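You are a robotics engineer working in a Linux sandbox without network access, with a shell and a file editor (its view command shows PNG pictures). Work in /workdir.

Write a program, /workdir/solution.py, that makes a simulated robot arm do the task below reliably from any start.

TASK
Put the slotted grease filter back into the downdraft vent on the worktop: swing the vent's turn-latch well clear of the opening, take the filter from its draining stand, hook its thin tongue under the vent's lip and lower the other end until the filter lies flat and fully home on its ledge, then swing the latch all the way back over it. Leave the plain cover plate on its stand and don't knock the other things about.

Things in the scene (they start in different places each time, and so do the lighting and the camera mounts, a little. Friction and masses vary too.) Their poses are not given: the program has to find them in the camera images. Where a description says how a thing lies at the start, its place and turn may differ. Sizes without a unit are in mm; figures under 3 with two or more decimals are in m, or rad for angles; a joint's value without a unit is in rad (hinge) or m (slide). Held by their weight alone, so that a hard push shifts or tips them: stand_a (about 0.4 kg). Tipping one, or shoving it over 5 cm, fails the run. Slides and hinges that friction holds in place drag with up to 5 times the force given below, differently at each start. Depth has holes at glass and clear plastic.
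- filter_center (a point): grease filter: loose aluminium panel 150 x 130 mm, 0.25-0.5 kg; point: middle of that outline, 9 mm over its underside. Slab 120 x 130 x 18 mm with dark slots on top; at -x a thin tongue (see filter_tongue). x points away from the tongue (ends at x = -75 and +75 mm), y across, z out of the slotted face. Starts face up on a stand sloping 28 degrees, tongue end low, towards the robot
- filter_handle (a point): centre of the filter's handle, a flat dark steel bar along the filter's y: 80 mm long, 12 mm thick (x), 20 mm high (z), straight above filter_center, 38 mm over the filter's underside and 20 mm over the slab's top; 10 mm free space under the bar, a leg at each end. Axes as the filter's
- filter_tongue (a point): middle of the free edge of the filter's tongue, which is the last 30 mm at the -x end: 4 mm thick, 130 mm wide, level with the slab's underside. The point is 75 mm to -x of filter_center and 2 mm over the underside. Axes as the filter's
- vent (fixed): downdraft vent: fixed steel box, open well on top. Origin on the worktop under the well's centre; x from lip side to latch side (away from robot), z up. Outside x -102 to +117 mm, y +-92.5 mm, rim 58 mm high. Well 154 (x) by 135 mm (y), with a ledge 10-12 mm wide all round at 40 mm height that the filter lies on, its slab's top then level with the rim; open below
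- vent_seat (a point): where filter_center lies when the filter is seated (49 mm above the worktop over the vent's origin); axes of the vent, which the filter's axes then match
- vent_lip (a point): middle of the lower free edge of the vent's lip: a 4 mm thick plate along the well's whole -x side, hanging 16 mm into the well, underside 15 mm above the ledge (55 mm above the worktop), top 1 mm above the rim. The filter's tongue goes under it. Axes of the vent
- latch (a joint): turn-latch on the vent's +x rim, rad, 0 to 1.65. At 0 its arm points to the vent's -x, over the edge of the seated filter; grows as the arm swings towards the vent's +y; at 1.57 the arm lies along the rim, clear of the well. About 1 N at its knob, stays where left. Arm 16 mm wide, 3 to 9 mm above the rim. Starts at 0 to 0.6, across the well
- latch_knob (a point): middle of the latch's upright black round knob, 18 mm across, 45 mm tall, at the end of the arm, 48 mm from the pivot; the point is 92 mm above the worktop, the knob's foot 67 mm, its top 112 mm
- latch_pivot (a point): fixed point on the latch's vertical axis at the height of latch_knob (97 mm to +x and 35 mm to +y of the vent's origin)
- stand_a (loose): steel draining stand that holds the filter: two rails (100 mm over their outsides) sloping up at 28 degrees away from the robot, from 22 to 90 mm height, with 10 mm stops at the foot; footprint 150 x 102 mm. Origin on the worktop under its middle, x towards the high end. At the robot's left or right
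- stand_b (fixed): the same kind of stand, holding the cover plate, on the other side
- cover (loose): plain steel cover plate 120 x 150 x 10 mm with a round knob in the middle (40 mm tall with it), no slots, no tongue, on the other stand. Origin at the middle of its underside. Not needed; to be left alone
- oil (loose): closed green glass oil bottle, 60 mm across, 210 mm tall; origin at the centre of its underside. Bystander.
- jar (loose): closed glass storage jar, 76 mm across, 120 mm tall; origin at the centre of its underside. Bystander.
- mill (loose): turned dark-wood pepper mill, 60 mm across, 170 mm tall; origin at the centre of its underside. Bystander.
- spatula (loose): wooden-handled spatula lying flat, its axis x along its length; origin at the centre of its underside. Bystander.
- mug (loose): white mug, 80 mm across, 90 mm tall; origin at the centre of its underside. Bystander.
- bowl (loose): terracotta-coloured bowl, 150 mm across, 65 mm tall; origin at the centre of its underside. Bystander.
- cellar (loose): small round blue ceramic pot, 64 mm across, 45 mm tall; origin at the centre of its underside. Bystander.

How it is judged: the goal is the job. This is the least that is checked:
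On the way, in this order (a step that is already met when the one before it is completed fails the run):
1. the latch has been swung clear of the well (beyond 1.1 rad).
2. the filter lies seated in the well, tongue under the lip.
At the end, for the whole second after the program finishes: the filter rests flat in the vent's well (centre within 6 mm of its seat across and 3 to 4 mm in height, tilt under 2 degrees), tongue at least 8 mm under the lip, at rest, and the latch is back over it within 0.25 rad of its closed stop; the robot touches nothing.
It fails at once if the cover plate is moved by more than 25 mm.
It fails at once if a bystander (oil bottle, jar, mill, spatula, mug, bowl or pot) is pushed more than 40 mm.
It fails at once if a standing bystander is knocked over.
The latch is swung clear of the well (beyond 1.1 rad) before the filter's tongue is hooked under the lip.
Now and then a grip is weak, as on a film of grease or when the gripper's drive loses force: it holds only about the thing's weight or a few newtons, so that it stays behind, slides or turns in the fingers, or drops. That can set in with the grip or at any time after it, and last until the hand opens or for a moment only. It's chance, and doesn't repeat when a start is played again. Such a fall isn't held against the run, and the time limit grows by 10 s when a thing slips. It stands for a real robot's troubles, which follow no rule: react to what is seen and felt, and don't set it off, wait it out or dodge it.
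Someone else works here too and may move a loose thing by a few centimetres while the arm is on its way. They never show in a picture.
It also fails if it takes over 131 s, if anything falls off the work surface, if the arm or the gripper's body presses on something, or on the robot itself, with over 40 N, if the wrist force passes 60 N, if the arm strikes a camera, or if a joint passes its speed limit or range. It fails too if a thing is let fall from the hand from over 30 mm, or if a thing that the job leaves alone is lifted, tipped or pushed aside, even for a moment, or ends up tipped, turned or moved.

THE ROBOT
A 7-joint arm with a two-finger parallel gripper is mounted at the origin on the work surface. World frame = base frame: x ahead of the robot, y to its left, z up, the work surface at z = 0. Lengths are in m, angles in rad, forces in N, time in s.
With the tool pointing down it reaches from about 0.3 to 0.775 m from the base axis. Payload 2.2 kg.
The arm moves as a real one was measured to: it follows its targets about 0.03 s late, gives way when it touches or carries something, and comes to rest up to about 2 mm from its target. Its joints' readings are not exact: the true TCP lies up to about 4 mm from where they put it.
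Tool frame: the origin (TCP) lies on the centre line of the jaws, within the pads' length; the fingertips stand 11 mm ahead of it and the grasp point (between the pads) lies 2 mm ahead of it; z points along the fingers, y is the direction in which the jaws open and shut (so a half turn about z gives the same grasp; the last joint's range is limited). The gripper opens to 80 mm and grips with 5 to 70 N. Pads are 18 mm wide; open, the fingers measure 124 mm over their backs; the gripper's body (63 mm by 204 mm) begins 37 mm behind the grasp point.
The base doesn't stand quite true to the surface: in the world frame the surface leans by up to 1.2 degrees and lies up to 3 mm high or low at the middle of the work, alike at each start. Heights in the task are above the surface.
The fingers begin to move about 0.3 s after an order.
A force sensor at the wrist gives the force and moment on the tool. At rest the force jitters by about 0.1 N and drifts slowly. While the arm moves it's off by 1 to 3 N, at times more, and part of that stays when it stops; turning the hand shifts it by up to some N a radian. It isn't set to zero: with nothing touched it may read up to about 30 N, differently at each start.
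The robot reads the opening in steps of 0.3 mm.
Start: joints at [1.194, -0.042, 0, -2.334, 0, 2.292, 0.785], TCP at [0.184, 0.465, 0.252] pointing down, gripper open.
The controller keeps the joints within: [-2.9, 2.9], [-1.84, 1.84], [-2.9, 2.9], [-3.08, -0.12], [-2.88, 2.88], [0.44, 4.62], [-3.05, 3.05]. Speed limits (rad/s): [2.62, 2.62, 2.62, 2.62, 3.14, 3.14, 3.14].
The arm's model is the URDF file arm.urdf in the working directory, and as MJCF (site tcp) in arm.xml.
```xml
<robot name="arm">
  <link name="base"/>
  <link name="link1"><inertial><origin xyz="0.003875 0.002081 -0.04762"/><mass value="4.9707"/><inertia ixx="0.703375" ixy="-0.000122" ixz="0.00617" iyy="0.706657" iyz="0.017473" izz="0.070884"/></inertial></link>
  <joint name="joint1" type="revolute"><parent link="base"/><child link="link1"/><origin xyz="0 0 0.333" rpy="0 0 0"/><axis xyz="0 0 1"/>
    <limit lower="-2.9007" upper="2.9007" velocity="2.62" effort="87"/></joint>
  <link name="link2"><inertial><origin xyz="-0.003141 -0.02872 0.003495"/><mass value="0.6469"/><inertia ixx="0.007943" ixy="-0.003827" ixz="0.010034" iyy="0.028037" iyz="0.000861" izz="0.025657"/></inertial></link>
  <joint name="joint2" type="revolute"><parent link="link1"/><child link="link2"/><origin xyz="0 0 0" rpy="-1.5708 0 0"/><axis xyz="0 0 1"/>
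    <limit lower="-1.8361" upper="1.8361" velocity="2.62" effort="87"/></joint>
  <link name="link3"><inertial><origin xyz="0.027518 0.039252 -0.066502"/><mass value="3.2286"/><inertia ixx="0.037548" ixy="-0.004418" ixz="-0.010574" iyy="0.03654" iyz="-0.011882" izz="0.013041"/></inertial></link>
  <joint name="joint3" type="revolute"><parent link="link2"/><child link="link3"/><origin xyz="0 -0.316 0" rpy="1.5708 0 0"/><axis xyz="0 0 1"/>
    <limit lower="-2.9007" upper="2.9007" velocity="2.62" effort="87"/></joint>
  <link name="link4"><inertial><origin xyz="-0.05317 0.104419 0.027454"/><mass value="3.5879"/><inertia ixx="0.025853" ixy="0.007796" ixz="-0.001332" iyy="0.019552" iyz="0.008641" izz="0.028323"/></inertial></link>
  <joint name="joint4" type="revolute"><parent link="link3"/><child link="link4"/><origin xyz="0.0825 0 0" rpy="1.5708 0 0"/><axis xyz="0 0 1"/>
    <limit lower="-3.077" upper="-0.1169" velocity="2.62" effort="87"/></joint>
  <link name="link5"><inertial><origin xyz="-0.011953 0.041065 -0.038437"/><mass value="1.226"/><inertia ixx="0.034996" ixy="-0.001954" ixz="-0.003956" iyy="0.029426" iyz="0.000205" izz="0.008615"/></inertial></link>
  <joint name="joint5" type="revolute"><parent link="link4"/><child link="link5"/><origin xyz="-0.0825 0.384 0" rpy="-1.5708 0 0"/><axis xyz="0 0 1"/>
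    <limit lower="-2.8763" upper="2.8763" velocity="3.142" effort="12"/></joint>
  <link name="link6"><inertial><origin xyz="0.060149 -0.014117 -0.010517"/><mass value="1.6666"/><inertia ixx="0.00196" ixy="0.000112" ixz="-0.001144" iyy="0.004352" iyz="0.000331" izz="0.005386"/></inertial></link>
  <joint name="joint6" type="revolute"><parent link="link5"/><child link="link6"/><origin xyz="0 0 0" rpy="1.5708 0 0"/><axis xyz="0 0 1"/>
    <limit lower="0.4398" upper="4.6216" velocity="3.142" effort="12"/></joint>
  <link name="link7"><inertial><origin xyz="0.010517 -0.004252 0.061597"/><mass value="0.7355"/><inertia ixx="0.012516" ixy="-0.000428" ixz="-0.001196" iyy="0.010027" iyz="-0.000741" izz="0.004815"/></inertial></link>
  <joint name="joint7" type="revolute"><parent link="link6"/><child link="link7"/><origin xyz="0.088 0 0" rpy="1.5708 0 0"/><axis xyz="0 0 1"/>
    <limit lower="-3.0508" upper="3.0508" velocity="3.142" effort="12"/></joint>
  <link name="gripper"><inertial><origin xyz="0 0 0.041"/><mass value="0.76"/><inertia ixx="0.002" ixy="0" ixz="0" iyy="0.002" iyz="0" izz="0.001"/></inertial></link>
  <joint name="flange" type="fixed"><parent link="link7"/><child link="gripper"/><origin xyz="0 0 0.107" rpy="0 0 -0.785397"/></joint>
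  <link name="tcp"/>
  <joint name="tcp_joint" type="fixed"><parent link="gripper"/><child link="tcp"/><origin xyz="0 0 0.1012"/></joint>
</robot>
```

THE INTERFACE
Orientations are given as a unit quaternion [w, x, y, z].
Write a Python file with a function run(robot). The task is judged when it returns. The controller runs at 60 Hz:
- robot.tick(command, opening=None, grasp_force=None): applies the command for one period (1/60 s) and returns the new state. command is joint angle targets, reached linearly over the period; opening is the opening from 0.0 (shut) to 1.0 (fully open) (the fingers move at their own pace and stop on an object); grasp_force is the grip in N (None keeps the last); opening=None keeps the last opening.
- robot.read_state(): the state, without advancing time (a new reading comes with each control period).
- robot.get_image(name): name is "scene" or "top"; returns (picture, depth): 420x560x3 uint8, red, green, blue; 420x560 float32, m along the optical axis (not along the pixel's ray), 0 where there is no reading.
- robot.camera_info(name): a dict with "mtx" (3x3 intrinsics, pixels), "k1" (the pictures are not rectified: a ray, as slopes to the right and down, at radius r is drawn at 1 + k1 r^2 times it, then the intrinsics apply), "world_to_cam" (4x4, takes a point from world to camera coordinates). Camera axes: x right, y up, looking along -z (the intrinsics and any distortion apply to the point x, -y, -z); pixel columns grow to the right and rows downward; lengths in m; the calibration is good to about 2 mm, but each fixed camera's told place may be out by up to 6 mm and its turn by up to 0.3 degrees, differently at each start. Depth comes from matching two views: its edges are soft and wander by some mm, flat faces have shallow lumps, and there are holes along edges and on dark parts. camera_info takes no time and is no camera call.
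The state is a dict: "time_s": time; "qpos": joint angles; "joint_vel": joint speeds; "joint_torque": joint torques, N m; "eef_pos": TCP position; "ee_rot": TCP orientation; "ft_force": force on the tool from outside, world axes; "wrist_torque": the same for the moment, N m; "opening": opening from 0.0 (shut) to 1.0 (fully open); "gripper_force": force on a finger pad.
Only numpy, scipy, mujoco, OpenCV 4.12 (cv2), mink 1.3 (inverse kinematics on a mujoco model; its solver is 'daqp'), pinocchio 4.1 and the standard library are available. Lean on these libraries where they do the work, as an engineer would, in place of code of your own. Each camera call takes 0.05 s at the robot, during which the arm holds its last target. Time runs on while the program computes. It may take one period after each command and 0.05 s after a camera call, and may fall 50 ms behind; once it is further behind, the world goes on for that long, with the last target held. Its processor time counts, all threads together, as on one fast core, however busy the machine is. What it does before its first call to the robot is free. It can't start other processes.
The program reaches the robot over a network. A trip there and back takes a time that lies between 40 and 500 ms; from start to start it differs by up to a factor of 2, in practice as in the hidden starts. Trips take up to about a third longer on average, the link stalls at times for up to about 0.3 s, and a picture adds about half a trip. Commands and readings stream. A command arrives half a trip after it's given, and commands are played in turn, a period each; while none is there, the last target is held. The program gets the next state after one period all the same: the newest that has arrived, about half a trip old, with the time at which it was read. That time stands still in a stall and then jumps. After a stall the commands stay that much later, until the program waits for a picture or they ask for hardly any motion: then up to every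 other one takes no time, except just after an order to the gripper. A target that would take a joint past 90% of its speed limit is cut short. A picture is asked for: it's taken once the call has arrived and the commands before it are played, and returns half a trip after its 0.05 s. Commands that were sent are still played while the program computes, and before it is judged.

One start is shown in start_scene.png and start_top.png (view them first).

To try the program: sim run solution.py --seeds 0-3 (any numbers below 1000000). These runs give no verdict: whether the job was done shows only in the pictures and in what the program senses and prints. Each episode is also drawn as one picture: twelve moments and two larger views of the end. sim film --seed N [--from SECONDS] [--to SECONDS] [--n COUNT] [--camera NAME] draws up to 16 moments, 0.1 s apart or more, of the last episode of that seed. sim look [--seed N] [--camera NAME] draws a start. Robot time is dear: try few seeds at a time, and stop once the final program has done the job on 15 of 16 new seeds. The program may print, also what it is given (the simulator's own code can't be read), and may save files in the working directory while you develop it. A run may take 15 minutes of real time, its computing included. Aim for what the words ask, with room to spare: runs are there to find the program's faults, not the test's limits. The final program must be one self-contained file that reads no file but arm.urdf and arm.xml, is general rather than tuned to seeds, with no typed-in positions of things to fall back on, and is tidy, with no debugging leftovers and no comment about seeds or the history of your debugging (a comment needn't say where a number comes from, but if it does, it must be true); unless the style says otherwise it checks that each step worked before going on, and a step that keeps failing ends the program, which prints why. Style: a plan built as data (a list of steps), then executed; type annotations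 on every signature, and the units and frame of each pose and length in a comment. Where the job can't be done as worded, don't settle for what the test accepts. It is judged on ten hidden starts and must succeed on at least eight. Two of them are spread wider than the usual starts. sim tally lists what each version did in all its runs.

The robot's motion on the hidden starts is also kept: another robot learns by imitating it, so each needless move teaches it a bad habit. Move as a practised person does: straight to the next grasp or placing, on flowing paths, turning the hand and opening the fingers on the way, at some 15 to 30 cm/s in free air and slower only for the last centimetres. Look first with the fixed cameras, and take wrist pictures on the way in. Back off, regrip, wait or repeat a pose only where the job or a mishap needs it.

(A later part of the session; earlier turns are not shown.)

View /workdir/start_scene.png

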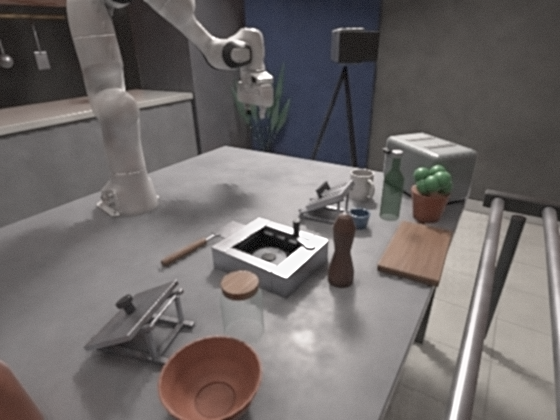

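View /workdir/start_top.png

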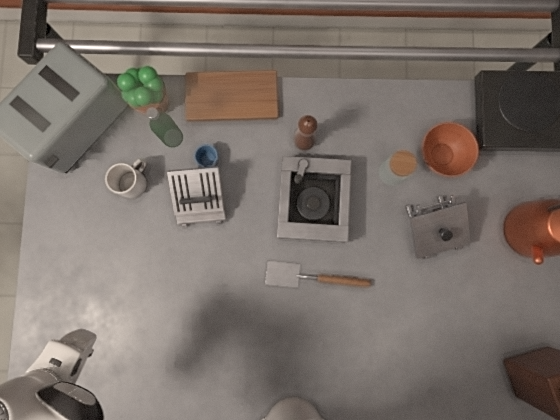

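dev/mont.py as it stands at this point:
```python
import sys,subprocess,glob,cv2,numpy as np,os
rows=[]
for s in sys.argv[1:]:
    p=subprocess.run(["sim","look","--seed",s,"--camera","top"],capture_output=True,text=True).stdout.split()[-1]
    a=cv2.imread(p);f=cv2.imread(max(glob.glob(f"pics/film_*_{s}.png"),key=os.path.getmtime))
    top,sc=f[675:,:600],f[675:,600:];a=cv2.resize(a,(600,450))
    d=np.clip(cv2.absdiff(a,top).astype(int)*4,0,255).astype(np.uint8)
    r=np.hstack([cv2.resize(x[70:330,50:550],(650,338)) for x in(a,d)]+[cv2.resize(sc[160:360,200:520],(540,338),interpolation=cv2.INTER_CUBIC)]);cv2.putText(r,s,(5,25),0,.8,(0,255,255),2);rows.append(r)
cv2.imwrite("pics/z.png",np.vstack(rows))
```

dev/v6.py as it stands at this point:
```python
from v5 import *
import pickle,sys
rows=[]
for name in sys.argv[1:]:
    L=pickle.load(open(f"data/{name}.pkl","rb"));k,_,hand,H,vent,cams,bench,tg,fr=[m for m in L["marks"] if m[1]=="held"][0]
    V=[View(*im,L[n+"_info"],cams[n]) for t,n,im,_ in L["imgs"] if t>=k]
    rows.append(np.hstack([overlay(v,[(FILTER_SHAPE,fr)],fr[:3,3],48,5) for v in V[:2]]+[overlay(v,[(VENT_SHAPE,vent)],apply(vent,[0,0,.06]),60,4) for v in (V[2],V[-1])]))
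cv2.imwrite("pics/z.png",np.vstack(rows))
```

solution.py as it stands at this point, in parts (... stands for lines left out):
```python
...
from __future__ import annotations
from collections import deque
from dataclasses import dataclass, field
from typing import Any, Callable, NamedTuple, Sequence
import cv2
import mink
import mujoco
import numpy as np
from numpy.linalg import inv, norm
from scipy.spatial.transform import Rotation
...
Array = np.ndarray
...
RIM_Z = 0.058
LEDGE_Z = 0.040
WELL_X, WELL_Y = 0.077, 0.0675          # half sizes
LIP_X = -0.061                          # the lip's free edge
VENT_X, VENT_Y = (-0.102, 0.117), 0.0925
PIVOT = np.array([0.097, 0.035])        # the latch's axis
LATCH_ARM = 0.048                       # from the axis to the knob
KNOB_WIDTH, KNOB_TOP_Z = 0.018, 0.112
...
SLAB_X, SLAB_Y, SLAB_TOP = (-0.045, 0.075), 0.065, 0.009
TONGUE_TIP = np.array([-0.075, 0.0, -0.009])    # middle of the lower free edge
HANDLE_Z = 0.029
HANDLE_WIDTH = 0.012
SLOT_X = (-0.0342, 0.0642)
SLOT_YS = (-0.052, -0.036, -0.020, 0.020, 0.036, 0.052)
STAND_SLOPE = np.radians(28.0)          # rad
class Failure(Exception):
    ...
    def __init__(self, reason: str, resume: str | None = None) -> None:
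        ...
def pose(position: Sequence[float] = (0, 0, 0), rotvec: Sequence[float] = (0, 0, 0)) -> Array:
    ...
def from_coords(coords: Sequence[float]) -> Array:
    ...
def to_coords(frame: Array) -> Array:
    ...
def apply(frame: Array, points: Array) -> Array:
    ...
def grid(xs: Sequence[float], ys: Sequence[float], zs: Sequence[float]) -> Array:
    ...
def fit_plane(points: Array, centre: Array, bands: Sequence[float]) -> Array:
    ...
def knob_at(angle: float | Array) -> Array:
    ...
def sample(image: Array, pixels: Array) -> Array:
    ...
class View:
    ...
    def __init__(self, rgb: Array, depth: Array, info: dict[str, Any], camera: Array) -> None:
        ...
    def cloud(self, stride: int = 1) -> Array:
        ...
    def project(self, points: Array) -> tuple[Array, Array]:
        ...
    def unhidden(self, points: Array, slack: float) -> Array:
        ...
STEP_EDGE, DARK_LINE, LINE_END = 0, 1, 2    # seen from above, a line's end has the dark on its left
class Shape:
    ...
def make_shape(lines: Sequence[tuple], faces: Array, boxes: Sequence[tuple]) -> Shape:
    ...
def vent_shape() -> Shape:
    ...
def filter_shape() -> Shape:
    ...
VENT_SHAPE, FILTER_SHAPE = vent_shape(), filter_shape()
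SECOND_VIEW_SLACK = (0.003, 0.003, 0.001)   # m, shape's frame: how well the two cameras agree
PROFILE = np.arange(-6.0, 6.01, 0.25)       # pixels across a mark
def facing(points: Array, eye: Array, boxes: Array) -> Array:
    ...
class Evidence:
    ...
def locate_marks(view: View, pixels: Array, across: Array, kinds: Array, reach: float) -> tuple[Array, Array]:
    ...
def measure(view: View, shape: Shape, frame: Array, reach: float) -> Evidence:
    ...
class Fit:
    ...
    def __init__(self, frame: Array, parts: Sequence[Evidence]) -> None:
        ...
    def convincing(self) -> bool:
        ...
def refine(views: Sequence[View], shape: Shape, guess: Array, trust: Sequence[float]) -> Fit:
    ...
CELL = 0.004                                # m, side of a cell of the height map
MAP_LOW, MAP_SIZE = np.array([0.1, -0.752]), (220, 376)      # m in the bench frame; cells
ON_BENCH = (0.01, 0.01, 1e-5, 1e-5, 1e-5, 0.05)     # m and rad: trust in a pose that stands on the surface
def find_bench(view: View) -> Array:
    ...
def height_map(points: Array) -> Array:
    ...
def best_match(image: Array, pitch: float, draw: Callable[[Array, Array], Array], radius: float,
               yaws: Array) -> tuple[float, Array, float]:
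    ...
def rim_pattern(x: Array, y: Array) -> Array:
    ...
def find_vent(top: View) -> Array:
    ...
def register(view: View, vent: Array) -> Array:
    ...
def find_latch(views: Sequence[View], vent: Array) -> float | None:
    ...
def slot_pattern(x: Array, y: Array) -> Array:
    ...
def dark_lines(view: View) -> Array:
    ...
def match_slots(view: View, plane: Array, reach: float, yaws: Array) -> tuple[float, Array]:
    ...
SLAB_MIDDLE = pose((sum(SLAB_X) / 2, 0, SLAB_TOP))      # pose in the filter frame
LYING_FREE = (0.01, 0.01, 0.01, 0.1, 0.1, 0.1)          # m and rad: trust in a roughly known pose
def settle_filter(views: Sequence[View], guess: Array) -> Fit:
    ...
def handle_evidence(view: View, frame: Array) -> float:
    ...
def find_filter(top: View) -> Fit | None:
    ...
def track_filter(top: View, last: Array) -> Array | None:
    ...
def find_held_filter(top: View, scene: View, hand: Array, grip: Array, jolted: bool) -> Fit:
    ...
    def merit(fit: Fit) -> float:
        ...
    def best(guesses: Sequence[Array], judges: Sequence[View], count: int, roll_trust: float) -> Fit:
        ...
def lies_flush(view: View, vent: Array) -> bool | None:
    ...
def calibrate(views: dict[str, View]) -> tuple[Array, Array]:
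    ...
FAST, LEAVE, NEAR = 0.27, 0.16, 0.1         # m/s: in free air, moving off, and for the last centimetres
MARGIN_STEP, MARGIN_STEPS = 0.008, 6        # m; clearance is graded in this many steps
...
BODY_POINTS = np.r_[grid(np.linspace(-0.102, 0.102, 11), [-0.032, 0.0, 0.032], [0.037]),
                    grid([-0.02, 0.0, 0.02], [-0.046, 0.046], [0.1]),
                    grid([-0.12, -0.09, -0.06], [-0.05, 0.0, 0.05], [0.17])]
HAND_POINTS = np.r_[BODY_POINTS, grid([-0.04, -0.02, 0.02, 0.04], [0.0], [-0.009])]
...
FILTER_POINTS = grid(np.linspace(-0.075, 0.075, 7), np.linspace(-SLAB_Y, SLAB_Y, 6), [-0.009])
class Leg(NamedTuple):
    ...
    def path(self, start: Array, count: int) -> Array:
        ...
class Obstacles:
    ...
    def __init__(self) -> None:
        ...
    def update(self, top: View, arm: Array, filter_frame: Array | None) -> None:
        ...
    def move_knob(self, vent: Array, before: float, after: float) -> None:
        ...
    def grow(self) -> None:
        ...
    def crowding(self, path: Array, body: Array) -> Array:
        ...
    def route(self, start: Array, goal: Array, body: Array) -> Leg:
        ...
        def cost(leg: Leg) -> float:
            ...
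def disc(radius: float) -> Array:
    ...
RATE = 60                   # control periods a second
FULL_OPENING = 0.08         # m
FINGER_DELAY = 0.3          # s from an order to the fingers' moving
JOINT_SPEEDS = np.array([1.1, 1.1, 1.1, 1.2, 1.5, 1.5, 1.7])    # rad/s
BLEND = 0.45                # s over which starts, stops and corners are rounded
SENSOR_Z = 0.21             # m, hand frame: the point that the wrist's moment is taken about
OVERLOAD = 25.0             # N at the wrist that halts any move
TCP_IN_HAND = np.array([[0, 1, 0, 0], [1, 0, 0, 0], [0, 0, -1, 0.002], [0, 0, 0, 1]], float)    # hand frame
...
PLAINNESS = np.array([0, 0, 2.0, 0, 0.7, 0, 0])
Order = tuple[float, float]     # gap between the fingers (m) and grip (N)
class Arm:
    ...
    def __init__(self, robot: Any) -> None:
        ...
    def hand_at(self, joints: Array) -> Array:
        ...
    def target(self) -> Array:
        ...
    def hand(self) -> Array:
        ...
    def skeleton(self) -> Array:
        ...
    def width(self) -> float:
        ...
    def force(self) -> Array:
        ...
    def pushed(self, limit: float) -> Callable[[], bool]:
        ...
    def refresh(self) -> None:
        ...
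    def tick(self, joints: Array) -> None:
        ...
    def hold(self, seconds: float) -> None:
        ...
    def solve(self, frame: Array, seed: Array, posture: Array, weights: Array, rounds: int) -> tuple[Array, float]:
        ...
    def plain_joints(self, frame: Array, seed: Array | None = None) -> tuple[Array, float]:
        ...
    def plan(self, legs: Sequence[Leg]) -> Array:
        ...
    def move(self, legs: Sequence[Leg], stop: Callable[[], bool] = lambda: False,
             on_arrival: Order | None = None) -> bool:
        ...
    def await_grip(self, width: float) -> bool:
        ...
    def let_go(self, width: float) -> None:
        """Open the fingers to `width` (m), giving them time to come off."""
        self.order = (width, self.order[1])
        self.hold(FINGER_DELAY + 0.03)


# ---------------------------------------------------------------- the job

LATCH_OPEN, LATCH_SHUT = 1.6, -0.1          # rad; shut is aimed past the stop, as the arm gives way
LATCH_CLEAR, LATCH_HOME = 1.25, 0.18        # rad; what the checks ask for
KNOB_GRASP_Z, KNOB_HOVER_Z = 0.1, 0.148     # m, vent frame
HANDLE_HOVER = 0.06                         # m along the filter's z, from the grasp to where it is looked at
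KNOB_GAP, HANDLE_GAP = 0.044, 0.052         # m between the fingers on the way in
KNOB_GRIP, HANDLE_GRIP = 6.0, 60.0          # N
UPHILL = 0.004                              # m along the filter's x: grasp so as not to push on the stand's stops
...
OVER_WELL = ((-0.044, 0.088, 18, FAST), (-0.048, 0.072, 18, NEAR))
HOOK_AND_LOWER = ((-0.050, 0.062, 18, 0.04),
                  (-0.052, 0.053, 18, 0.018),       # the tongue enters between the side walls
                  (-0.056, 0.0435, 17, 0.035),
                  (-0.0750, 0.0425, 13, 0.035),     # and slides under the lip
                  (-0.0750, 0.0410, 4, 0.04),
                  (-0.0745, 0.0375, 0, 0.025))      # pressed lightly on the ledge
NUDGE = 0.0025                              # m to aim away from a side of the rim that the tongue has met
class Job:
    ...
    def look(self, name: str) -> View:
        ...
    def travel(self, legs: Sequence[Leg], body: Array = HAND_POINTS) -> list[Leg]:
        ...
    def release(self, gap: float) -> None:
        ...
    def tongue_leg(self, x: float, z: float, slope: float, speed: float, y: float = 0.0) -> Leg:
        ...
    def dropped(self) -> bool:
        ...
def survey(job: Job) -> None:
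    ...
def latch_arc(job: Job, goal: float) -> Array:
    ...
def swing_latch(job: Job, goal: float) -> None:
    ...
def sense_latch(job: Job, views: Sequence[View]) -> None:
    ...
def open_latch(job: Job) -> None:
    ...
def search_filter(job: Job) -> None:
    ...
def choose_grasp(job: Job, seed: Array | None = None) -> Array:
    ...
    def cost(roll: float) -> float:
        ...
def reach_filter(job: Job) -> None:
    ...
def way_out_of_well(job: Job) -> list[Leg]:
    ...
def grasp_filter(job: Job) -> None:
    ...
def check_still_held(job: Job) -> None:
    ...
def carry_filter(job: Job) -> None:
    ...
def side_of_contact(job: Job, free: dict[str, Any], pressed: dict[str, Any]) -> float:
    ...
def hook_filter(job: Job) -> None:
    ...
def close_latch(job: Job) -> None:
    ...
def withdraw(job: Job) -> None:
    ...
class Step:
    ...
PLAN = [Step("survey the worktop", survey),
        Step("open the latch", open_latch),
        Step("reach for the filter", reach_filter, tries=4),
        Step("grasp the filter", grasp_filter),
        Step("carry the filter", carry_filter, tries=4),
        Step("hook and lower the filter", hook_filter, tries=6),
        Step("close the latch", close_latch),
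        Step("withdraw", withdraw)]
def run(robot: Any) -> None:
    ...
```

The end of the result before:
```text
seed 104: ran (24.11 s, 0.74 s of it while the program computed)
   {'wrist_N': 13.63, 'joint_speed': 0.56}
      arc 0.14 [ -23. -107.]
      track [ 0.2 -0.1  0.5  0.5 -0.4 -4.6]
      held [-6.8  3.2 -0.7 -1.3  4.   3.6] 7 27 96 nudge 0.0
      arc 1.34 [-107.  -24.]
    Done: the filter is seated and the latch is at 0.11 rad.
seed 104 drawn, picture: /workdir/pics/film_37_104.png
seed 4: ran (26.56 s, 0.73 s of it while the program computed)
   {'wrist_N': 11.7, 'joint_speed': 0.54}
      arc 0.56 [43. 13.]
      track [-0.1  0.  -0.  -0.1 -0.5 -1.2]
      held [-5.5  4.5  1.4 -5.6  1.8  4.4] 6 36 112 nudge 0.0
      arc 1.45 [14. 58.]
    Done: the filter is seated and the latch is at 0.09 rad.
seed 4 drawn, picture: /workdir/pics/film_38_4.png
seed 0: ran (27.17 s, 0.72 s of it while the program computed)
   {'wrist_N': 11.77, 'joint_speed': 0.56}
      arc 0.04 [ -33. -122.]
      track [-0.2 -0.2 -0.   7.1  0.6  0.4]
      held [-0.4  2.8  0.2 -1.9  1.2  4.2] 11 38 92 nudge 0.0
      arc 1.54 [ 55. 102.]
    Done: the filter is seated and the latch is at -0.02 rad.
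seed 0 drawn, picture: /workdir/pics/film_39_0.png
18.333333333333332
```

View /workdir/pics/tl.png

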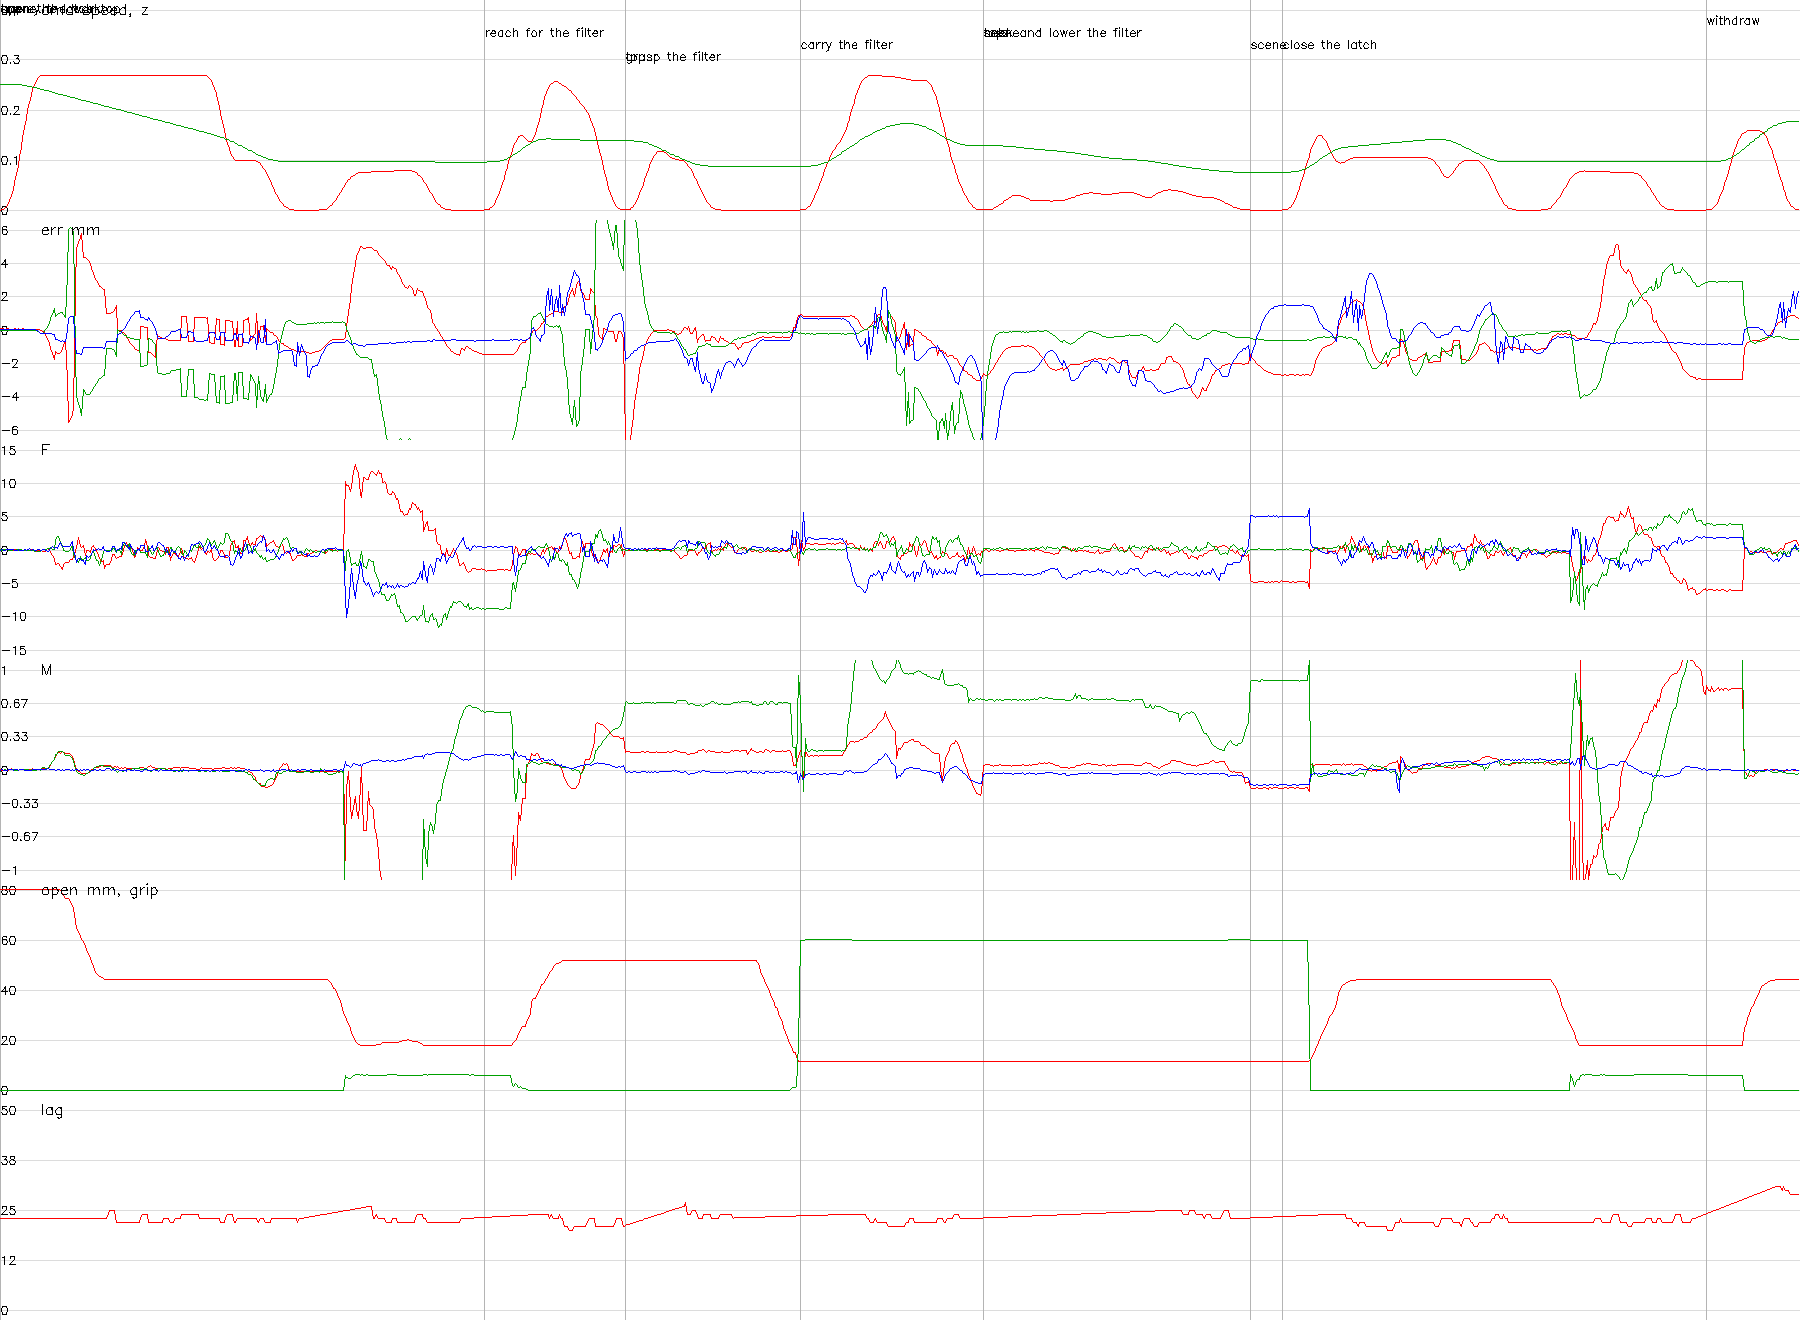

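```bash
cd /workdir; sed -i 's/LATCH_OPEN, LATCH_SHUT = 1.6, -0.1          #/LATCH_OPEN, LATCH_SHUT = 1.65, -0.15        #/' solution.py; awk 'length>120{print FNR}' solution.py; sed -n '1,/^# -* keeping clear/p' solution.py | sed -n '1,75p;395,580p'; for r in 200-203 204-207; do sim run solution.py --seeds $r | sed 's/peaks (.*)://' | grep -v -e drawn -e printed; done
```

```text
"""Put the grease filter back into the downdraft vent and latch it.

Lengths are in m, angles in rad, forces in N and times in s. A pose is a 4x4 matrix;
"coords" are the same as six numbers: x, y, z (m) and yaw, pitch, roll (rad).
Frames:
  world   the robot's base.
  bench   the work surface as the cameras see it: z = 0 on it, axes nearly the world's.
  vent    origin on the surface under the well's centre, x from lip to latch, z up.
  filter  origin at filter_center, x away from the tongue, z out of the slotted face.
  hand    origin at the grasp point, x along the jaws' travel, z from fingers to wrist.
"""
from __future__ import annotations

from collections import deque
from dataclasses import dataclass, field
from typing import Any, Callable, NamedTuple, Sequence

import cv2
import mink
import mujoco
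import numpy as np
from numpy.linalg import inv, norm
from scipy.spatial.transform import Rotation

cv2.setNumThreads(1)
Array = np.ndarray

# Vent, m in the vent frame.
RIM_Z = 0.058
LEDGE_Z = 0.040
WELL_X, WELL_Y = 0.077, 0.0675          # half sizes
LIP_X = -0.061                          # the lip's free edge
VENT_X, VENT_Y = (-0.102, 0.117), 0.0925
PIVOT = np.array([0.097, 0.035])        # the latch's axis
LATCH_ARM = 0.048                       # from the axis to the knob
KNOB_WIDTH, KNOB_TOP_Z = 0.018, 0.112

# Filter, m in the filter frame. The slots were measured in the top camera's pictures.
SLAB_X, SLAB_Y, SLAB_TOP = (-0.045, 0.075), 0.065, 0.009
TONGUE_TIP = np.array([-0.075, 0.0, -0.009])    # middle of the lower free edge
HANDLE_Z = 0.029
HANDLE_WIDTH = 0.012
SLOT_X = (-0.0342, 0.0642)
SLOT_YS = (-0.052, -0.036, -0.020, 0.020, 0.036, 0.052)
STAND_SLOPE = np.radians(28.0)          # rad


class Failure(Exception):
    """A step did not work: why, and the name of the step to go on from (None: the same one)."""

    def __init__(self, reason: str, resume: str | None = None) -> None:
        super().__init__(reason)
        self.resume = resume


# ---------------------------------------------------------------- geometry

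def pose(position: Sequence[float] = (0, 0, 0), rotvec: Sequence[float] = (0, 0, 0)) -> Array:
    """Pose from a position (m) and a rotation vector (rad)."""
    result = np.eye(4)
    result[:3, :3] = cv2.Rodrigues(np.array(rotvec, float))[0]
    result[:3, 3] = position
    return result


def from_coords(coords: Sequence[float]) -> Array:
    """Pose(s) from x, y, z (m) and yaw, pitch, roll (rad) along the last axis."""
    coords = np.asarray(coords, float)
    result = np.tile(np.eye(4), coords.shape[:-1] + (1, 1))
    result[..., :3, :3] = Rotation.from_euler("ZYX", coords[..., 3:]).as_matrix()
    result[..., :3, 3] = coords[..., :3]
    return result


def to_coords(frame: Array) -> Array:
    return frame


def find_latch(views: Sequence[View], vent: Array) -> float | None:
    """The latch's angle (rad), or None if its knob is hidden."""
    angles = []
    for view in views:
        local = apply(inv(vent), view.cloud()[view.valid])
        local = local[(abs(local[:, 2] - 0.099) < 0.017) & (norm(local[:, :2] - PIVOT, axis=1) < 0.075)]
        ray = local - apply(inv(vent), view.camera[:3, 3])
        spokes = (local + 0.007 * ray / norm(ray, axis=1, keepdims=True))[:, :2] - PIVOT    # m, to the knob's axis
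        angle = np.arctan2(spokes[:, 1], -spokes[:, 0])
        angle = angle[(abs(norm(spokes, axis=1) - LATCH_ARM) < 0.014) & (angle > -0.35) & (angle < 2.0)]
        if len(angle) >= 12 and np.mean(abs(angle - np.median(angle)) < 0.25) > 0.7:
            angles.append(float(np.median(angle)))
    return float(np.mean(angles)) if angles else None


def slot_pattern(x: Array, y: Array) -> Array:
    """Positive on the filter's slots, negative on the rest of the slab (m from the slab's middle)."""
    off = abs(abs(y)[..., None] - np.array(SLOT_YS[3:])).min(-1)
    slots = np.exp(-0.5 * (off / 0.0025) ** 2) * (abs(x) < 0.05)
    return (slots - 0.3) * ((abs(x) < 0.058) & (abs(y) < 0.061))


def dark_lines(view: View) -> Array:
    """How much each pixel is part of a thin dark line, 0 to 1."""
    return np.clip(cv2.morphologyEx(view.shade, cv2.MORPH_BLACKHAT, np.ones((5, 5))) / 0.35, 0, 1)


def match_slots(view: View, plane: Array, reach: float, yaws: Array) -> tuple[float, Array]:
    """Look for the slots in the x-y plane of `plane` (bench frame), within `reach` (m) of its origin.

    Returns the match's score and the pose (bench frame) of the middle of the slab's top.
    """
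    pitch, radius = 0.002, 0.084
    steps = np.arange(-reach - radius, reach + radius + pitch / 2, pitch)
    points = apply(plane, grid(steps, steps, [0.0])).reshape(len(steps), len(steps), 3)
    image = sample(dark_lines(view), view.project(points)[0]) * view.unhidden(points, 0.05)
    score, place, yaw = best_match(image, pitch, slot_pattern, radius, yaws)
    return score, plane @ pose((*(place + steps[0]), 0), (0, 0, yaw))


SLAB_MIDDLE = pose((sum(SLAB_X) / 2, 0, SLAB_TOP))      # pose in the filter frame
LYING_FREE = (0.01, 0.01, 0.01, 0.1, 0.1, 0.1)          # m and rad: trust in a roughly known pose


def settle_filter(views: Sequence[View], guess: Array) -> Fit:
    """Fit the filter near `guess` (bench frame), at the stand's slope unless the pictures speak against it."""
    fit = refine(views, FILTER_SHAPE, guess, LYING_FREE)
    coords = to_coords(fit.frame)
    if norm(coords[4:] - (-STAND_SLOPE, 0)) > 0.14:
        return fit
    sloped = refine(views, FILTER_SHAPE, from_coords((*coords[:4], -STAND_SLOPE, 0)),
                    (0.01, 0.01, 0.01, 0.004, 0.004, 0.05))
    return fit if fit.support > sloped.support + 6 else sloped


def handle_evidence(view: View, frame: Array) -> float:
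    """How much the picture shows a dark, raised handle where a filter at `frame` (bench frame) has it."""
    pixels, depth = view.project(apply(frame, grid([-0.003, 0.003], np.linspace(-0.012, 0.012, 5), [HANDLE_Z])))
    gap = np.clip(sample(view.smooth, pixels) - depth, 0, 0.03)     # m
    return float(-sample(view.shade, pixels).mean() - gap.mean() / 0.02)


def find_filter(top: View) -> Fit | None:
    """Search the whole picture for the filter lying face up."""
    cloud = top.cloud()
    grey = cv2.cvtColor(top.rgb, cv2.COLOR_RGB2HSV)[..., 1] < 90
    possible = grey & (abs(cloud[..., 2] - 0.075) < 0.065) & (abs(norm(cloud[..., :2], axis=-1) - 0.55) < 0.35)
    density = cv2.GaussianBlur(dark_lines(top) * possible, (0, 0), 10)
    fits = []
    for _ in range(6):
        col, row = cv2.minMaxLoc(density)[3]
        cv2.circle(density, (col, row), 28, 0, -1)
        window = np.s_[max(row - 15, 0):row + 16, max(col - 15, 0):col + 16]
        points = cloud[window][possible[window]]
        if len(points) < 300:
            continue
        plane = fit_plane(points, np.median(points, 0), (0.05, 0.012, 0.007, 0.005, 0.005))
        score, middle = match_slots(top, plane, 0.04, np.radians(np.arange(-90, 90, 5)))
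        if score < 0.12:
            continue
        ends = [middle @ pose(rotvec=(0, 0, turn)) @ inv(SLAB_MIDDLE) for turn in (0, np.pi)]
        guess = max(ends, key=lambda frame: handle_evidence(top, frame))
        fits.append(settle_filter([top], refine([top], FILTER_SHAPE, guess, LYING_FREE).frame))
        if fits[-1].support > 35:
            break
    return max((fit for fit in fits if fit.slots >= 8 and fit.support > 20), key=lambda fit: fit.support, default=None)


def track_filter(top: View, last: Array) -> Array | None:
    """Pose of the filter, perhaps partly hidden, within some centimetres of `last` (bench frame); None if gone."""
    before = last @ SLAB_MIDDLE
    middle = match_slots(top, before, 0.07, np.radians(np.arange(-28, 29, 4)))[1]
    # It slid over the surface, so it keeps its height and slope.
    ray = middle[:3, 3] - top.camera[:3, 3]
    place = middle[:3, 3] + ray * (before[2, 3] - middle[2, 3]) / ray[2]
    guess = from_coords((*place, to_coords(middle)[3], *to_coords(last)[4:])) @ inv(SLAB_MIDDLE)
    trust = (0.01, 0.01, 0.005, 0.02, 0.02, 0.1)        # m and rad, filter frame
    stayed, moved = (settle_filter([top], refine([top], FILTER_SHAPE, start, trust).frame)
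                     for start in (last, guess))
    best = moved if moved.support > stayed.support + 5 else stayed
    if best.convincing():
        return best.frame
    unchanged = Fit(last, [measure(top, FILTER_SHAPE, last, 1.0)])
    return last if unchanged.expected < 12 or unchanged.support > 0.15 * unchanged.expected else None


def find_held_filter(top: View, scene: View, hand: Array, grip: Array, jolted: bool) -> Fit:
    """Fit the filter in the hand (bench frame), where it was gripped at `grip` (hand frame) but may have slipped."""
    expected = hand @ grip

    def merit(fit: Fit) -> float:
        return fit.support - 0.5 * (norm((fit.frame - expected)[:3, 3]) / 0.007) ** 2

    def best(guesses: Sequence[Array], judges: Sequence[View], count: int, roll_trust: float) -> Fit:
        rough = sorted((Fit(guess, [measure(view, FILTER_SHAPE, guess, 2.0) for view in judges]) for guess in guesses),
                       key=merit, reverse=True)
        trust = (0.005, 0.005, 0.004, roll_trust, 0.006, 0.008)     # the flat pads fix pitch and yaw
        return max((refine([top, scene], FILTER_SHAPE, fit.frame, trust) for fit in rough[:count]), key=merit)

    shifts = grid(np.arange(-0.012, 0.013, 0.004), np.arange(-0.02, 0.021, 0.004), [0.0])       # m, filter frame
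    firm = best([expected @ pose(shift) for shift in shifts], [top], 3, 0.006)
    doubt = jolted or not firm.convincing()
    slipped = best([firm.frame @ pose((0, side, rise), (roll, 0, 0))
                    for side in (np.arange(-0.016, 0.017, 0.004) if doubt else [0.0])
                    for rise in (-0.008, -0.002, 0.004) for roll in np.radians(np.arange(-30, 31, 6))],
                   [top, scene], 8 if doubt else 3, 0.08)
    return slipped if merit(slipped) > merit(firm) + (1 if jolted else 6) else firm


def lies_flush(view: View, vent: Array) -> bool | None:
    """Whether a slab's top fills the well level with the rim; None if too little of the well is in sight."""
    local = apply(inv(vent), view.cloud()[view.valid])
    local = local[(local[:, 2] < 0.09) & (norm(local[:, :2], axis=1) < 0.1)]
    errors = []
    for x in (-0.028, 0.04):
        for y in (-0.042, 0.0, 0.042):
            heights = local[(abs(local[:, :2] - (x, y)) < (0.012, 0.016)).all(1), 2]
            if len(heights) >= 25:
                errors.append(abs(np.percentile(heights, 35) - RIM_Z))
    return bool(sorted(errors)[-2] < 0.005) if len(errors) >= 3 else None


def calibrate(views: dict[str, View]) -> tuple[Array, Array]:
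    """Correct the cameras' poses (given in the world frame) so that both agree on surface and vent.

    Leaves the cameras' poses in the bench frame. Returns the bench's pose in the world frame
    and the vent's pose in the bench frame, each the mean of what the two cameras say.
    """
    benches = []
    for view in views.values():
        benches.append(find_bench(view))
        view.camera = inv(benches[-1]) @ view.camera
    vents = {"top": find_vent(views["top"])}
    vents["scene"] = register(views["scene"], vents["top"])
    coords = [to_coords(frame) for frame in vents.values()]
    vent = from_coords(np.r_[np.mean(coords, 0)[:3], coords[0][3:]])
    for name, view in views.items():
        view.camera = vent @ inv(vents[name]) @ view.camera
    return from_coords(np.mean([to_coords(frame) for frame in benches], 0)), vent


# ---------------------------------------------------------------- keeping clear
seed 200: ran (26.44 s, 0.66 s of it while the program computed)
   {'wrist_N': 14.62, 'joint_speed': 0.56}
    Done: the filter is seated and the latch is at 0.02 rad.
seed 201: ran (25.64 s, 0.73 s of it while the program computed)
   {'wrist_N': 9.86, 'joint_speed': 0.57}
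    Done: the filter is seated and the latch is at 0.00 rad.
seed 202: ran (25.13 s, 0.69 s of it while the program computed)
   {'wrist_N': 12.03, 'joint_speed': 0.56}
    Done: the filter is seated and the latch is at -0.04 rad.
seed 203: ran (23.73 s, 0.64 s of it while the program computed)
   {'wrist_N': 15.31, 'joint_speed': 0.55}
    Done: the filter is seated and the latch is at 0.03 rad.
4 run
seed 204: ran (25.34 s, 0.64 s of it while the program computed)
   {'wrist_N': 16.8, 'joint_speed': 0.56}
    Done: the filter is seated and the latch is at -0.04 rad.
seed 205: ran (24.82 s, 0.73 s of it while the program computed)
   {'wrist_N': 9.2, 'joint_speed': 0.56}
    Done: the filter is seated and the latch is at 0.06 rad.
seed 206: ran (27.63 s, 0.69 s of it while the program computed)
   {'wrist_N': 10.54, 'joint_speed': 0.55}
    Done: the filter is seated and the latch is at -0.03 rad.
seed 207: ran (24.8 s, 0.69 s of it while the program computed)
   {'wrist_N': 10.51, 'joint_speed': 0.56}
    Done: the filter is seated and the latch is at 0.02 rad.
4 run
```

```bash
cd /workdir; for r in 208-211 212-215; do sim run solution.py --seeds $r | sed 's/peaks (.*)://' | grep -v -e drawn -e printed; done
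cat > dev/mont2.py <<'E'
import sys,subprocess,glob,cv2,numpy as np,os
rows=[]
for s in sys.argv[1:]:
    p=subprocess.run(["sim","look","--seed",s,"--camera","top"],capture_output=True,text=True).stdout.split()[-1]
    a=cv2.resize(cv2.imread(p),(600,450));f=cv2.imread(max(glob.glob(f"pics/film_*_{s}.png"),key=os.path.getmtime));top,sc=f[675:,:600],f[675:,600:]
    g=lambda x:cv2.cvtColor(x,cv2.COLOR_BGR2GRAY).astype(np.float32)
    m=np.zeros((450,600),np.uint8);m[40:200]=1;m[:,220:400]=0
    H=cv2.findTransformECC(g(top),g(a),np.eye(3,dtype=np.float32),cv2.MOTION_HOMOGRAPHY,(3,80,1e-5),m,5)[1];a=cv2.warpPerspective(a,H,(600,450),flags=cv2.INTER_LINEAR|cv2.WARP_INVERSE_MAP)
    o=np.dstack([g(top),g(top),g(a)]).astype(np.uint8)
    r=np.hstack([o[80:340,50:580],cv2.resize(sc[165:325,210:470],(422,260),interpolation=cv2.INTER_CUBIC)]);cv2.putText(r,s,(5,25),0,.8,(0,255,255),2);rows.append(r)
cv2.imwrite("pics/z.png",np.vstack([np.hstack(rows[i:i+2]) for i in range(0,len(rows),2)]))
E
python dev/mont2.py $(seq 200 207); cp pics/z.png pics/z1.png; python dev/mont2.py $(seq 208 215)
```

View /workdir/pics/z1.png

View /workdir/pics/z.png

```text
seed 208: ran (26.22 s, 0.65 s of it while the program computed)
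   {'wrist_N': 9.42, 'joint_speed': 0.56}
    Done: the filter is seated and the latch is at -0.03 rad.
seed 209: ran (26.41 s, 0.65 s of it while the program computed)
   {'wrist_N': 11.24, 'joint_speed': 0.56}
    Done: the filter is seated and the latch is at -0.03 rad.
seed 210: ran (25.39 s, 0.72 s of it while the program computed)
   {'wrist_N': 14.04, 'joint_speed': 0.55}
    Done: the filter is seated and the latch is at 0.06 rad.
seed 211: ran (24.76 s, 0.7 s of it while the program computed)
   {'wrist_N': 12.69, 'joint_speed': 0.56}
    Done: the filter is seated and the latch is at -0.07 rad.
4 run
seed 212: ran (27.02 s, 0.65 s of it while the program computed)
   {'wrist_N': 12.0, 'joint_speed': 0.55}
    Done: the filter is seated and the latch is at 0.01 rad.
seed 213: ran (25.58 s, 0.63 s of it while the program computed)
   {'wrist_N': 9.09, 'joint_speed': 0.55}
    Done: the filter is seated and the latch is at -0.02 rad.
seed 214: ran (25.74 s, 0.69 s of it while the program computed)
   {'wrist_N': 17.7, 'joint_speed': 0.56}
    Done: the filter is seated and the latch is at 0.00 rad.
seed 215: ran (24.52 s, 0.66 s of it while the program computed)
   {'wrist_N': 12.84, 'joint_speed': 0.55}
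    Done: the filter is seated and the latch is at 0.12 rad.
4 run
```

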